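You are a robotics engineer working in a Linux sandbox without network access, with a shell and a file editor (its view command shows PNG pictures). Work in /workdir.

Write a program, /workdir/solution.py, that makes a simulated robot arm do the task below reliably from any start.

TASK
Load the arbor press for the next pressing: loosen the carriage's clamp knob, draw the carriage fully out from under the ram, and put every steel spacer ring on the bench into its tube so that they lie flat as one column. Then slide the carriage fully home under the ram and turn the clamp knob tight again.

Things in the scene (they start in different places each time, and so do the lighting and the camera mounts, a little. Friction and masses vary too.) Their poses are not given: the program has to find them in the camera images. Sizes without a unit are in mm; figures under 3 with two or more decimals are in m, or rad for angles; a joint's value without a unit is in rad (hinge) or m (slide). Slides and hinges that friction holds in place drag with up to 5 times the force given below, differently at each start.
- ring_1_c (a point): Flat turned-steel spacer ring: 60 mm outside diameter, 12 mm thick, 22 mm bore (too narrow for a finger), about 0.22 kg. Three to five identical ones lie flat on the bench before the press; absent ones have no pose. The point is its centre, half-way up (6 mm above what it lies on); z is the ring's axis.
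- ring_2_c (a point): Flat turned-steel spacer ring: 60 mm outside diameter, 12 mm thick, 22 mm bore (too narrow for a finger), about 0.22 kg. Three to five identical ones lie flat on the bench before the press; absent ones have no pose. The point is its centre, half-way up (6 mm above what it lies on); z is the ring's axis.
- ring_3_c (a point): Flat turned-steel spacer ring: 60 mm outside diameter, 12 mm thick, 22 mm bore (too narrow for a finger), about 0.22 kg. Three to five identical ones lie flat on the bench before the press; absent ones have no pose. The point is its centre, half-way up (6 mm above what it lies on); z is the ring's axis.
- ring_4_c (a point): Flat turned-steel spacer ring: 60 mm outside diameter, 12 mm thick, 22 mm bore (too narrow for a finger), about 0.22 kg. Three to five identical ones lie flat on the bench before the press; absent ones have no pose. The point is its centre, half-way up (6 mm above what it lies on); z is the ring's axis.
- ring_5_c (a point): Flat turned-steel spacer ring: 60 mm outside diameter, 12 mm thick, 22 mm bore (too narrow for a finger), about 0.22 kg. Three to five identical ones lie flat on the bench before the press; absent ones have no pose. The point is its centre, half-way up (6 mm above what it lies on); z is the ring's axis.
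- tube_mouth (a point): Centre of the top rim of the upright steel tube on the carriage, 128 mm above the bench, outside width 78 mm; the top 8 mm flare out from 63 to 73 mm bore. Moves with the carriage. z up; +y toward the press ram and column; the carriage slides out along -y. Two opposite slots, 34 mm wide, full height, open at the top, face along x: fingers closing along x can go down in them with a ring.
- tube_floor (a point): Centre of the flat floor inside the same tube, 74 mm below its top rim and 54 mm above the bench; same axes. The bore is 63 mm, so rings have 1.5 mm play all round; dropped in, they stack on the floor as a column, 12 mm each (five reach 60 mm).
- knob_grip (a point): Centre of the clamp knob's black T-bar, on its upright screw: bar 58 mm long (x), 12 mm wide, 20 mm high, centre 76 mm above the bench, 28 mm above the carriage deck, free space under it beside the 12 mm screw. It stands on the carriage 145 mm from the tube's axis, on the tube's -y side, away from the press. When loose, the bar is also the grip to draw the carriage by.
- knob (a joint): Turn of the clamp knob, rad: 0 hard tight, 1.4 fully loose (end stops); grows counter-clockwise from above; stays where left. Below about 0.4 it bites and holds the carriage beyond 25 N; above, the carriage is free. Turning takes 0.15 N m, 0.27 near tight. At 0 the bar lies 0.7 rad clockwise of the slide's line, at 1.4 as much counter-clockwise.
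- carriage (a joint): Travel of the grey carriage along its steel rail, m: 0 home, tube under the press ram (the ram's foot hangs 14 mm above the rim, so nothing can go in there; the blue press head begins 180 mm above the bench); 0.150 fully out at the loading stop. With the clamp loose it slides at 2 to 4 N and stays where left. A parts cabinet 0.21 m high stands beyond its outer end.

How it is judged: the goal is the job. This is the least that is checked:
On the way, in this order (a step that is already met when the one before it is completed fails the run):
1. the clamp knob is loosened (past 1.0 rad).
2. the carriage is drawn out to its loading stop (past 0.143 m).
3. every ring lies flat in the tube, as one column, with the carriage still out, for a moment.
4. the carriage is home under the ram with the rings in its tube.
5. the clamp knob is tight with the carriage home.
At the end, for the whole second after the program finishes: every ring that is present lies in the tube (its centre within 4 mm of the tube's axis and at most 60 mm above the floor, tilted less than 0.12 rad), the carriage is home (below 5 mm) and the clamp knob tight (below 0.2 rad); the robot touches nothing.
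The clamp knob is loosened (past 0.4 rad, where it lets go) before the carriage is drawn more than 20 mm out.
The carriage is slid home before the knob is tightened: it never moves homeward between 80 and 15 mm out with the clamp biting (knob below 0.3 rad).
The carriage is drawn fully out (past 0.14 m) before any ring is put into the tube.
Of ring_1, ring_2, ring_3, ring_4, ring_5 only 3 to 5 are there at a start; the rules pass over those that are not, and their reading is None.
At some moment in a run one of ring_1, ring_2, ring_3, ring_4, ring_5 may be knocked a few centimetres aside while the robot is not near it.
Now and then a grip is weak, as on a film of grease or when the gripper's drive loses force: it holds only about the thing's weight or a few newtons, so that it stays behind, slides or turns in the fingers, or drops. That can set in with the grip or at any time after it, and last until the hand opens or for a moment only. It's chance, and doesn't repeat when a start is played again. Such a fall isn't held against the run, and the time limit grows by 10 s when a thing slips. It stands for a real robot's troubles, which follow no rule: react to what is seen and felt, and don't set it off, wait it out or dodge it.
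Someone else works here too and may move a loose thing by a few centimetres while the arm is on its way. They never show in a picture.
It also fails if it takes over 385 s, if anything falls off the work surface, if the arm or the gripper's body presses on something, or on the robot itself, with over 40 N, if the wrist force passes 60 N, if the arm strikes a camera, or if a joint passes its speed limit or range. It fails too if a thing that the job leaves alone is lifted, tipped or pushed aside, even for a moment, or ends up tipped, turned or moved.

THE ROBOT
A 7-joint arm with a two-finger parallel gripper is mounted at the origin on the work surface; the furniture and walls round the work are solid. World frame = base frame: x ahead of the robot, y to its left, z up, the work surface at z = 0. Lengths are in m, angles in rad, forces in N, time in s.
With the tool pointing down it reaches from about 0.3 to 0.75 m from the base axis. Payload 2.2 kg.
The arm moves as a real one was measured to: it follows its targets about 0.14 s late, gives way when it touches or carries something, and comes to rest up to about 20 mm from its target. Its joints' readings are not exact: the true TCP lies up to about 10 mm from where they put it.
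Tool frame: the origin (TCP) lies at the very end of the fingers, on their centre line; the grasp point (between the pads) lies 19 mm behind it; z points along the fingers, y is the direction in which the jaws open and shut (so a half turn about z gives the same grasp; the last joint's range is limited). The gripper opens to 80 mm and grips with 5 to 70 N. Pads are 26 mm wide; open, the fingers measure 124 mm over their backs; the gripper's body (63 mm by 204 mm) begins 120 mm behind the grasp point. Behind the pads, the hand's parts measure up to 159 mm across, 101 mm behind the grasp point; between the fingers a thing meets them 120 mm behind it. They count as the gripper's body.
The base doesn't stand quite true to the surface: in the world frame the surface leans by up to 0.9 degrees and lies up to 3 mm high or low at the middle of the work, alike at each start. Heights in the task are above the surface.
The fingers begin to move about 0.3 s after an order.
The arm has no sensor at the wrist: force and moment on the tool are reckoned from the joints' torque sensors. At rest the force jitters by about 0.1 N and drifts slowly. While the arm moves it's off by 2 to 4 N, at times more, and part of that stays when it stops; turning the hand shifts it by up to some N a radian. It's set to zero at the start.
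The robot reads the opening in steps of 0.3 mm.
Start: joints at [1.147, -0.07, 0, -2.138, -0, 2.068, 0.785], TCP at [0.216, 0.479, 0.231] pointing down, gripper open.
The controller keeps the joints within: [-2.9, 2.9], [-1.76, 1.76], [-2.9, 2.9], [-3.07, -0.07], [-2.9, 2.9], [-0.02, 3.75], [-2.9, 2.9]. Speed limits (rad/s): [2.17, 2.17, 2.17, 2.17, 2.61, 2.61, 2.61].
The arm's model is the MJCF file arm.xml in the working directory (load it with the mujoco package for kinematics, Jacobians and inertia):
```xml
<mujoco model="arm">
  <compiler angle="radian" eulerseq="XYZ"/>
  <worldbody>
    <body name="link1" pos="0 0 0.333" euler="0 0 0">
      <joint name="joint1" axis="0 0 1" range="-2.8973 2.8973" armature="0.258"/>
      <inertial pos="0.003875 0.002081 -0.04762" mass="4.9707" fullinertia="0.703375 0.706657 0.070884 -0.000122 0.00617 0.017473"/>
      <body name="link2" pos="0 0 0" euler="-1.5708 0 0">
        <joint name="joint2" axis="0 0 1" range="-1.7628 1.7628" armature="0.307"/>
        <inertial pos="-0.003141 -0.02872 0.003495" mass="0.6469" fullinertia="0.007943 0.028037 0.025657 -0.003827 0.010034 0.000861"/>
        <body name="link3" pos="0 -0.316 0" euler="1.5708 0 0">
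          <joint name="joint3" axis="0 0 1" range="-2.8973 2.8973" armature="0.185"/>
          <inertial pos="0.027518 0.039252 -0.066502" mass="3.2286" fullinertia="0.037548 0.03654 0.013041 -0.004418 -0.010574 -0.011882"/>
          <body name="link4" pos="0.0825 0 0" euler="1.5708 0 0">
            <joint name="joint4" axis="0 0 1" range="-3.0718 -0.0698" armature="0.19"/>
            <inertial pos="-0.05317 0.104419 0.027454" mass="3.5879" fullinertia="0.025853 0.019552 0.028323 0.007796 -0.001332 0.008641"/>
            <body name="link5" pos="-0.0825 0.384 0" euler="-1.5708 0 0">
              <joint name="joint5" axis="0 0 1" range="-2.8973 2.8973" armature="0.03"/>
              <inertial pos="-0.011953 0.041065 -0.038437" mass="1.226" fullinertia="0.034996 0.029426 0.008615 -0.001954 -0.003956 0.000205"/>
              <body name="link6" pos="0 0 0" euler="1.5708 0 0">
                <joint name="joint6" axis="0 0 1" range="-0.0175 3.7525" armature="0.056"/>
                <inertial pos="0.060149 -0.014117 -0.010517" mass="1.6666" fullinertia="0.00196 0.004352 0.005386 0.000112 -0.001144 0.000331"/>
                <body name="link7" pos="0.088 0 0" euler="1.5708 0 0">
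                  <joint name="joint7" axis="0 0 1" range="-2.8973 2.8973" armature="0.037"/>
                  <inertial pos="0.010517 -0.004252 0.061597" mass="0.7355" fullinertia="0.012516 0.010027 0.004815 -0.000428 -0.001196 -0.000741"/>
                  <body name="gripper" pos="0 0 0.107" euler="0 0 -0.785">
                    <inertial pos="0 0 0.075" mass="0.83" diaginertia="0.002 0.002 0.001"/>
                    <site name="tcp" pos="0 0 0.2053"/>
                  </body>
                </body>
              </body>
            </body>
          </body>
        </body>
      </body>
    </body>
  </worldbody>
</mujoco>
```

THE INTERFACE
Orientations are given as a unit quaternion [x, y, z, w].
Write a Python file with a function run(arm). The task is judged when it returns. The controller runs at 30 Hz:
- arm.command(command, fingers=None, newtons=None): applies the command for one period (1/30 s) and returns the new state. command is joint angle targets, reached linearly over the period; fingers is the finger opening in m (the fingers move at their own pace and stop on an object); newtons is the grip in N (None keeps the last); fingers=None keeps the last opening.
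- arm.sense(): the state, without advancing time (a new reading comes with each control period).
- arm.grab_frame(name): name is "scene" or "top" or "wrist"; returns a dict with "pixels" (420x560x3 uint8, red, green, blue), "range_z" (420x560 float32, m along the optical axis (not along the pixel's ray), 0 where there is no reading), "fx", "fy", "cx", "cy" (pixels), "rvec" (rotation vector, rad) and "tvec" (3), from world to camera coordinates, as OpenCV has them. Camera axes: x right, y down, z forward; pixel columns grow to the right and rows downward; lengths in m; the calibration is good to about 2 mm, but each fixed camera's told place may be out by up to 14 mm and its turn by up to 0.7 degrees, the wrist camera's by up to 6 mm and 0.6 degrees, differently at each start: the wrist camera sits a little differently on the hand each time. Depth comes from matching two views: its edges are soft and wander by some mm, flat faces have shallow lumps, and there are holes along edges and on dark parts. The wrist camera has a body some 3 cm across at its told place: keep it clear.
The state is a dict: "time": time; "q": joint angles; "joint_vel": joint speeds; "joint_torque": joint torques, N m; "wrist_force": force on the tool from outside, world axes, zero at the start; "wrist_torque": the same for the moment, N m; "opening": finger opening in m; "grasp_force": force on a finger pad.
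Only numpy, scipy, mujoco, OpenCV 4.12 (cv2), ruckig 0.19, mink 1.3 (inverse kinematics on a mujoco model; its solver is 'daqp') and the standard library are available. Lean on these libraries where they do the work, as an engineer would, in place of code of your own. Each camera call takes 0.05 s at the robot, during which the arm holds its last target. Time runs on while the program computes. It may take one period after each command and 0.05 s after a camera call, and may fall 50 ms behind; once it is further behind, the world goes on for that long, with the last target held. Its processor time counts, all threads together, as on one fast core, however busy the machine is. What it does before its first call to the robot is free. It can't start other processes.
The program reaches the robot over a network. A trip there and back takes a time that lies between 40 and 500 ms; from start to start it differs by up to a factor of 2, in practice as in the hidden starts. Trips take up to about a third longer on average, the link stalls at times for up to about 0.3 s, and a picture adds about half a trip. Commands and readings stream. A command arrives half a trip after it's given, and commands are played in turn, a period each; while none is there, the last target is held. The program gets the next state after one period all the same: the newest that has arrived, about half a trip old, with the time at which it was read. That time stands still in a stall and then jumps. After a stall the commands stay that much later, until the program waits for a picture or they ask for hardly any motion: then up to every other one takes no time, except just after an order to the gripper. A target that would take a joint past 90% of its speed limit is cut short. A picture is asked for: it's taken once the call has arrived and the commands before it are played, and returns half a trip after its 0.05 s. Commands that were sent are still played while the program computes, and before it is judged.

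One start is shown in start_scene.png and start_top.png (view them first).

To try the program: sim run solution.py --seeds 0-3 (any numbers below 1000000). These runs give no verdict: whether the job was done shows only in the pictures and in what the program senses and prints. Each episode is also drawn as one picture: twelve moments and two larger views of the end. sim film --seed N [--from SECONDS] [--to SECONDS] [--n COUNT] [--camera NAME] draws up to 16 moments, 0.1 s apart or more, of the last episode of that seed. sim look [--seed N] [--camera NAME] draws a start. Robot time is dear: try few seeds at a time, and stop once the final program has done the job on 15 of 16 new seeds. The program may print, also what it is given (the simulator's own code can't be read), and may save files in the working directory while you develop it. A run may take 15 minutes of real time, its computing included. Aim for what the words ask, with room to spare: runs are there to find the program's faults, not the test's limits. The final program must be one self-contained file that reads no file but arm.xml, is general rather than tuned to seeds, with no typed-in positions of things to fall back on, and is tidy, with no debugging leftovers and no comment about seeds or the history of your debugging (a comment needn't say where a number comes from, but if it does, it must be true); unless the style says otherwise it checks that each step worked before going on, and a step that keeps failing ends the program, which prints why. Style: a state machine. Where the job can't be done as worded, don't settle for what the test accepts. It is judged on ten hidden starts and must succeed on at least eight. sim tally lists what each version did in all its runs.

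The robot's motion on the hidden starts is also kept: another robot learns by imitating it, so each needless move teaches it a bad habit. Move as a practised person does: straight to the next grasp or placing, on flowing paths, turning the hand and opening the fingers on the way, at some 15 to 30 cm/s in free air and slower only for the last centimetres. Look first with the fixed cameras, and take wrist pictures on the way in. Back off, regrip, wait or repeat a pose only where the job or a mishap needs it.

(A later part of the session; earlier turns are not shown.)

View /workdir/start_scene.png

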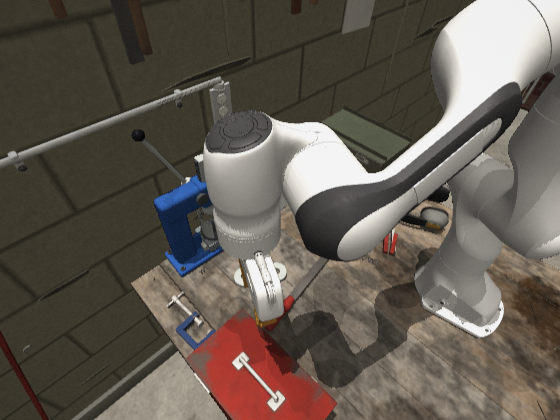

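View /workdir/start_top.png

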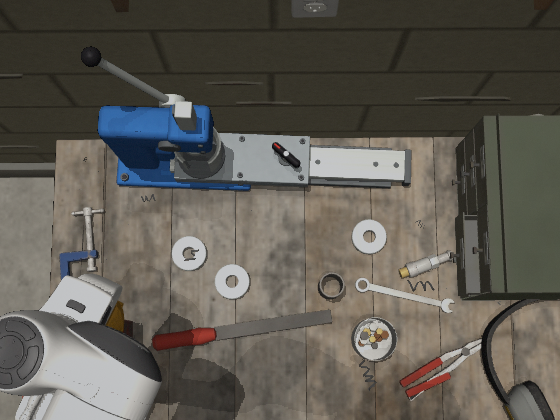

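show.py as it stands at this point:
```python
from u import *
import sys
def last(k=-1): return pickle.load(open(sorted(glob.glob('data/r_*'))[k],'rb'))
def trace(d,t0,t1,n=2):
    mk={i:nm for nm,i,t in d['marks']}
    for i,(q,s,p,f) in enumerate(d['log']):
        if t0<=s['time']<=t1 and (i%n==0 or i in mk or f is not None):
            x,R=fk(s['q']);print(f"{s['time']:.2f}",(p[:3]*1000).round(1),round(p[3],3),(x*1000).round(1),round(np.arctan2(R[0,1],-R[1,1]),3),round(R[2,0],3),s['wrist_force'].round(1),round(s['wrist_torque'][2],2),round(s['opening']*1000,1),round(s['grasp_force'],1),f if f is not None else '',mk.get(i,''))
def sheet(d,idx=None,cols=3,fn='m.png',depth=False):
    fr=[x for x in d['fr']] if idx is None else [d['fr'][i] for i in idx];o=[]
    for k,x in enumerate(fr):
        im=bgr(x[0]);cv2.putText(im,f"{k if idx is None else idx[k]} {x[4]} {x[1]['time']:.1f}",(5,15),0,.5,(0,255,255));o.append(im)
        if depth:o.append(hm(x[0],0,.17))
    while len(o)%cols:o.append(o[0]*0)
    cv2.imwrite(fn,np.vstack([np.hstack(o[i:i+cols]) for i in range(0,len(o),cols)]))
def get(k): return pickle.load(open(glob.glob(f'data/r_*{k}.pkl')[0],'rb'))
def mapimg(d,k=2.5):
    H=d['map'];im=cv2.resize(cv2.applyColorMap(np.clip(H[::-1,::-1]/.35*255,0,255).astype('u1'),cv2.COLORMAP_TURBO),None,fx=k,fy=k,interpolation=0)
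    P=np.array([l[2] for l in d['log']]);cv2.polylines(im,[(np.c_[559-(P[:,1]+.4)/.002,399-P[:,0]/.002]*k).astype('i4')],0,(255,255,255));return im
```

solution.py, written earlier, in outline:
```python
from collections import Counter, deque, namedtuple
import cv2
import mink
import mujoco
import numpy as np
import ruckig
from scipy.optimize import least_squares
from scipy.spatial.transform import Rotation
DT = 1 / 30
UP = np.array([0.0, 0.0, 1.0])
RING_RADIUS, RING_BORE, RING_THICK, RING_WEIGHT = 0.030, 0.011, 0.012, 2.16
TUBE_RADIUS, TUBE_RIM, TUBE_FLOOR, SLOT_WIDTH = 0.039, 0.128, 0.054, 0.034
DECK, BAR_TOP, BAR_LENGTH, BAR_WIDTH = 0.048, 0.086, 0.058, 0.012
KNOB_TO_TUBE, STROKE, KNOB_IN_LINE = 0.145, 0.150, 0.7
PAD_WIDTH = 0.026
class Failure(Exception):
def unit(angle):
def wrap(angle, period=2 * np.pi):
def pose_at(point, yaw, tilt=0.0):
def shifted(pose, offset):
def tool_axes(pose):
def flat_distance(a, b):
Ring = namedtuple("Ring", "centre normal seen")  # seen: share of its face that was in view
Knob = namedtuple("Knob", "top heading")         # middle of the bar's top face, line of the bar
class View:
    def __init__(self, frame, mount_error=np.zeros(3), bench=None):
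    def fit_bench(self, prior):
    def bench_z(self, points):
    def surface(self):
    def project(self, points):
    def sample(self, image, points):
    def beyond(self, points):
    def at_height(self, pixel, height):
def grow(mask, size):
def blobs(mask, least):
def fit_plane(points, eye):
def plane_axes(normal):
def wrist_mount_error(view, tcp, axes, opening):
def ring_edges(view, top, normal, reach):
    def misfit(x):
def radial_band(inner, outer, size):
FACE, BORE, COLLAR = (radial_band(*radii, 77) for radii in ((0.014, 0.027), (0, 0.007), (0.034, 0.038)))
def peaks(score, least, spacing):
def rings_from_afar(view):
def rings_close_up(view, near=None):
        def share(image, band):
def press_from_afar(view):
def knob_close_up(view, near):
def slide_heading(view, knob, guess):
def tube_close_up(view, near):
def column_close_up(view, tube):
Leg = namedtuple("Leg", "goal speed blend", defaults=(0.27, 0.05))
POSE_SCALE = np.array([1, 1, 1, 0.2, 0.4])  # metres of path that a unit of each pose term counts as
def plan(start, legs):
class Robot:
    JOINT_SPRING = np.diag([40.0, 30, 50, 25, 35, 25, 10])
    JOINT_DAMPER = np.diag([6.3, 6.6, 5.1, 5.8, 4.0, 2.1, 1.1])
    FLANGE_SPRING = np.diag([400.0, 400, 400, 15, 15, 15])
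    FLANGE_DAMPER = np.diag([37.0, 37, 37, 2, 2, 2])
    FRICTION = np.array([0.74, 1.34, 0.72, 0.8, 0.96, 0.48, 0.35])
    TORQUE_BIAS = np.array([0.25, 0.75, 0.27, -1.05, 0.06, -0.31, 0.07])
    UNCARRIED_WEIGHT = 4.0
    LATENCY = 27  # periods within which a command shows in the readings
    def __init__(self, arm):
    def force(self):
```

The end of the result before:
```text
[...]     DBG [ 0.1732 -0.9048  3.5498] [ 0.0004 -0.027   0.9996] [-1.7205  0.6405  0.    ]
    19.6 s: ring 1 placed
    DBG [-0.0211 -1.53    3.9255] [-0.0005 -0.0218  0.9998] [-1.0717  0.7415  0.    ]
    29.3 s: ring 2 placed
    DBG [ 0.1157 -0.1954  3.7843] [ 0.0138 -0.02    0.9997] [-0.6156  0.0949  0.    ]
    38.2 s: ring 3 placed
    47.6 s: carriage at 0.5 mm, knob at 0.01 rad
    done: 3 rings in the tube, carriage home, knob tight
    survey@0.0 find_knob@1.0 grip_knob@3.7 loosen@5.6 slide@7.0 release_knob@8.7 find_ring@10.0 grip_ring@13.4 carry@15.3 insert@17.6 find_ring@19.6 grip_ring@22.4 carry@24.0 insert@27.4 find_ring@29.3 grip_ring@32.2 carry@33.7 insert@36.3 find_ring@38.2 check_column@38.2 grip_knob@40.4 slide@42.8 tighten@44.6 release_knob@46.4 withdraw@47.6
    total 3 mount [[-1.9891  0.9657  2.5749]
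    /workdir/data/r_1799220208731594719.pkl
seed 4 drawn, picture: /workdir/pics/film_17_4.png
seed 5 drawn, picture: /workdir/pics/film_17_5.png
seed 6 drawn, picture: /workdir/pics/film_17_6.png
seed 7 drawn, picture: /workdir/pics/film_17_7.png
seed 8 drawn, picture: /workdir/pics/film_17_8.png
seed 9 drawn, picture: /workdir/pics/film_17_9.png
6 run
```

```bash
cd /workdir; cat >> show.py <<'E'
def motion(d,W=1800,H=230):
    im=np.full((H,W,3),255,'u1');T=np.array([l[1]['time'] for l in d['log']]);F=[fk(l[1]['q']) for l in d['log']];P=np.array([f[0] for f in F]);Y=np.unwrap([np.arctan2(R[0,1],-R[1,1]) for p,R in F])
    T,i=np.unique(T,return_index=True);P=P[i];Y=Y[i];V=np.linalg.norm(np.gradient(P,T,axis=0),axis=1);X=T*W/max(70,T[-1])
    for A,c in((P[:,2]/.3,(255,0,0)),(V/.6,(0,160,0)),(Y/3.3,(0,0,255))):cv2.polylines(im,[np.c_[X,H-5-A*(H-10)].astype('i4')],0,c)
    for n,i,t in d['marks']:cv2.putText(im,n[:2]+n[-2:],(int(t*W/max(70,T[-1])),12),0,.35,(0,0,0))
    cv2.line(im,(0,H-1),(W,H-1),(0,0,0));return im
E
python -c "
from show import *
ks='541314 235753 248225 439904 316627 594719'.split()
cv2.imwrite('m.png',np.vstack([motion(get(k)) for k in ks]))
a=get('248225');b=get('439904');c=get('594719');e=get('541314')
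fr=[x for x in a['fr'] if 19<x[1]['time']<26]+[x for x in b['fr'] if 35<x[1]['time']<44]+[x for x in c['fr'] if 11<x[1]['time']<28 and x[4]=='find_ring']+[x for x in e['fr'] if 11<x[1]['time']<14 or 45<x[1]['time']<48]
sheet(dict(fr=fr),None,3,'m2.png')
"
```

View /workdir/m.png

View /workdir/m2.png

View /workdir/pics/film_17_4.png

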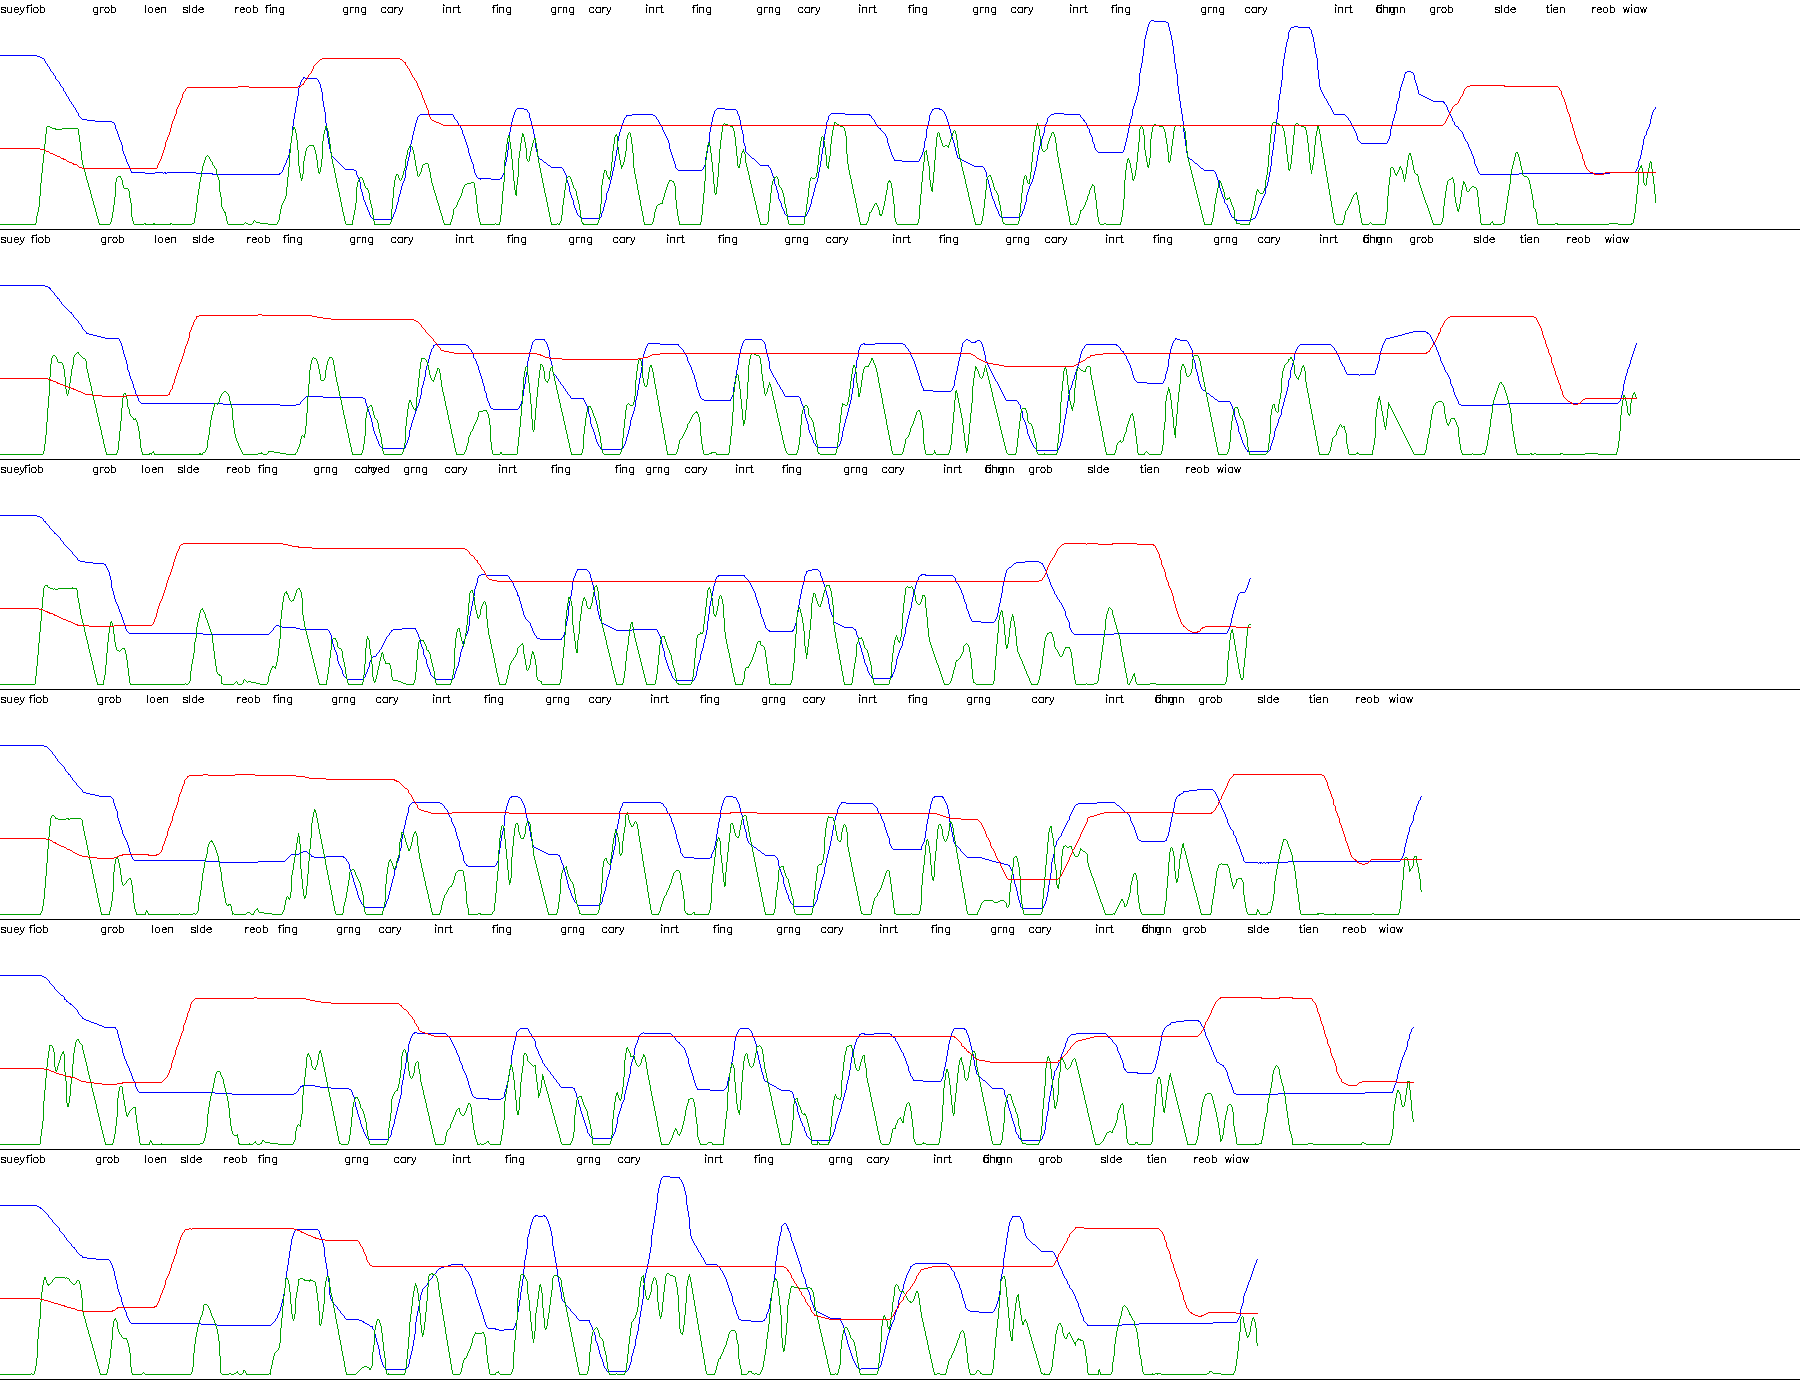

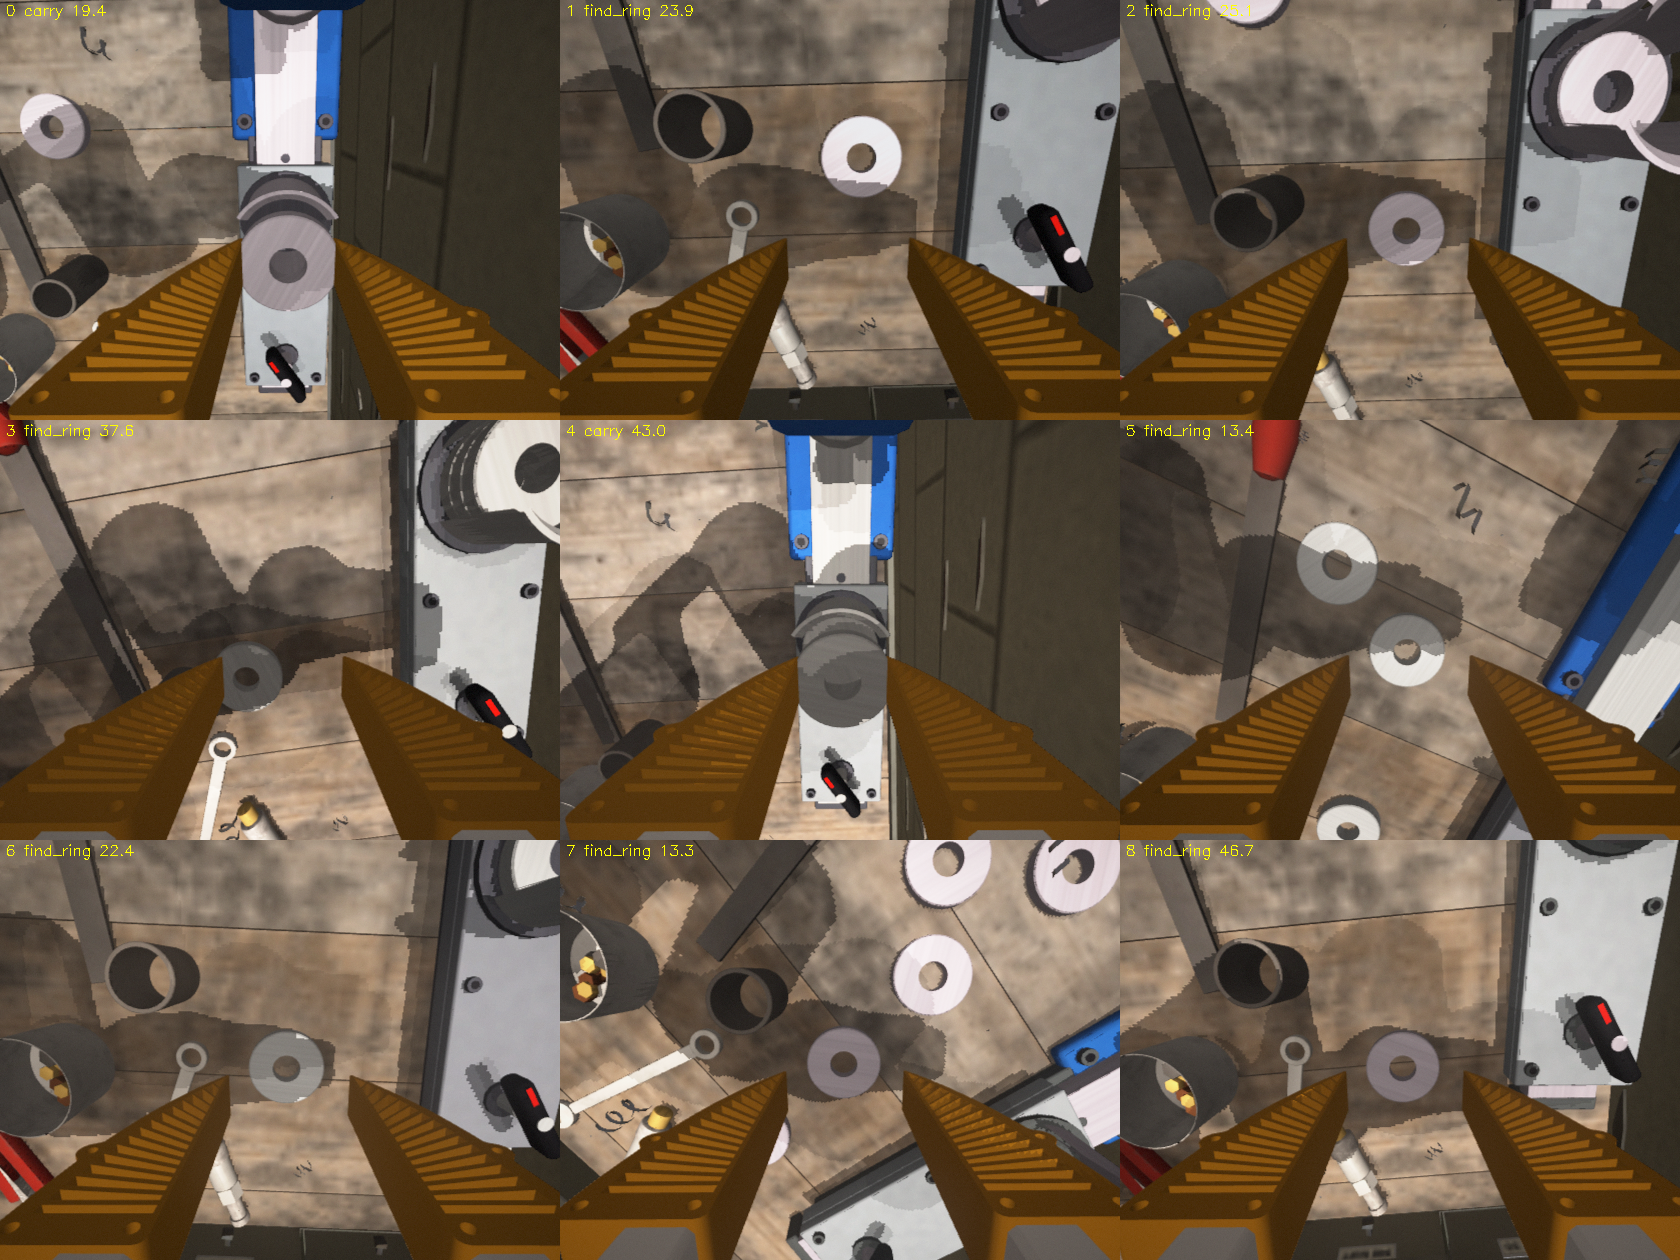

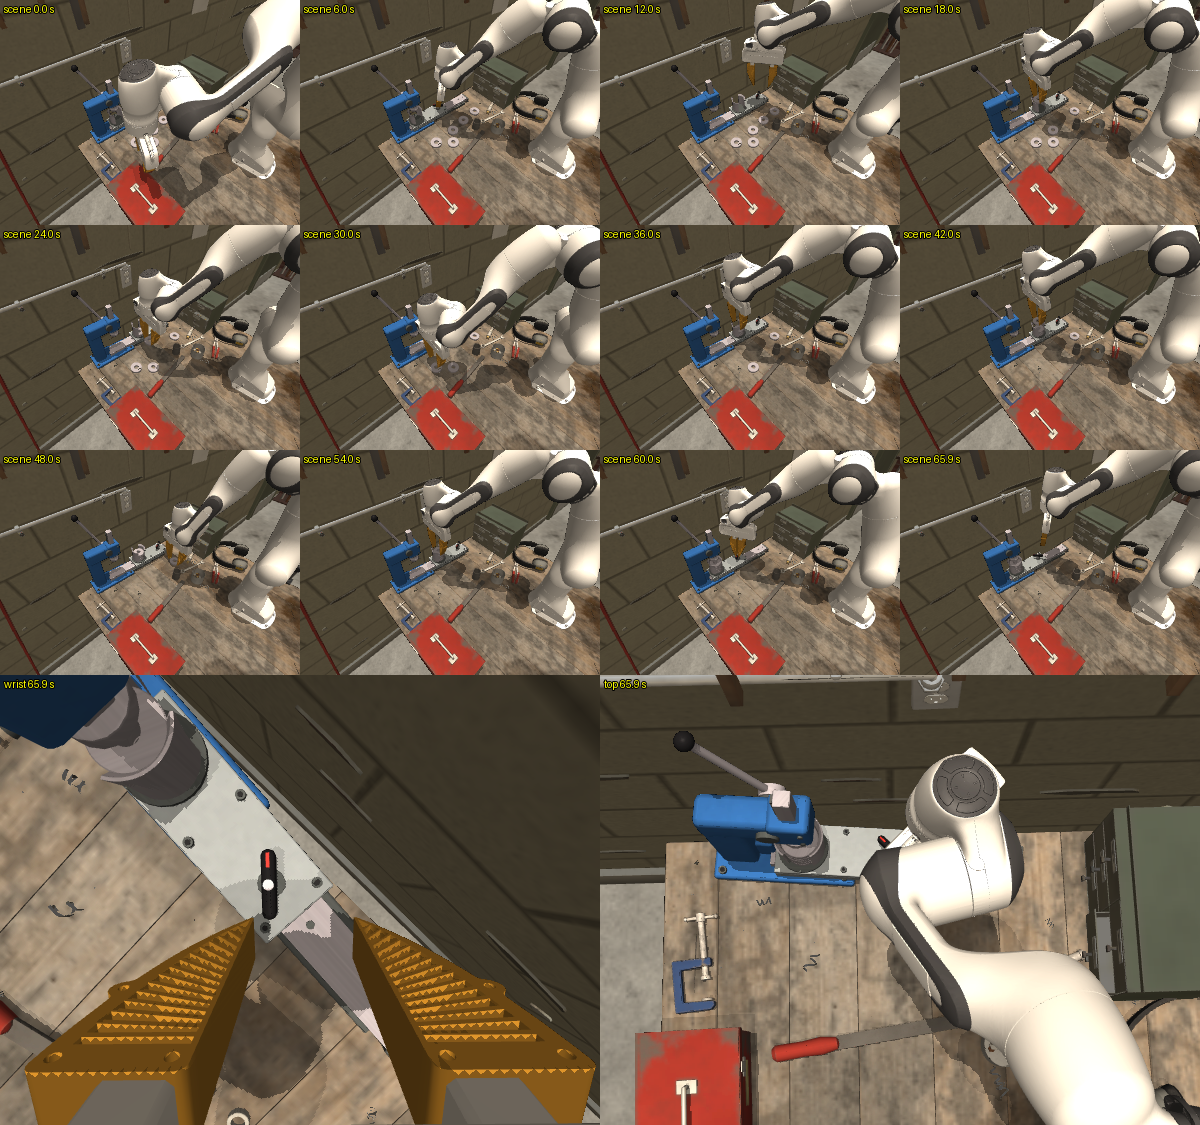

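```bash
cd /workdir; python -c "
from show import *
from solution import *
o=[]
for k in ('541314','594719'):
  d=get(k);o.append(mapimg(d,1.6));print('pipe',d['map'][150:180,255:290].max())
  f,s,_,_,_,tube,me=d['fr'][4];v=View(f,np.median(me,0));im=bgr(f);step = cv2.morphologyEx(v.depth, cv2.MORPH_GRADIENT, np.ones((3, 3), np.uint8));m=v.valid&(step<.07*v.depth)&(v.depth<.2);im[m]=(255,0,255);o.append(cv2.resize(im,(896,640)));print(np.percentile(v.depth[m],[0,50,100]),v.hsv[300:][m[300:]][::5][:20])
cv2.imwrite('m.png',np.vstack([np.hstack(o[:2]),np.hstack(o[2:])]))
"
```

View /workdir/m.png

```text
pipe 0.059875116
[0.1643 0.1965 0.2   ] [[173  30  77]
 [174  17  74]
 [167  24  73]
 [171  24  75]
 [  0  21  73]
 [167  24  73]
 [171  24  74]
 [175  20  76]
 [169  27  76]
 [162  18  72]
 [167  32  72]
 [168  18  72]
 [173  15  70]
 [165  28  74]
 [170  21  73]
 [174  17  75]
 [170  20  75]
 [170  22  71]
 [171  24  74]
 [165  28  74]]
pipe 0.060284026
[0.1886 0.1978 0.2   ] []
```

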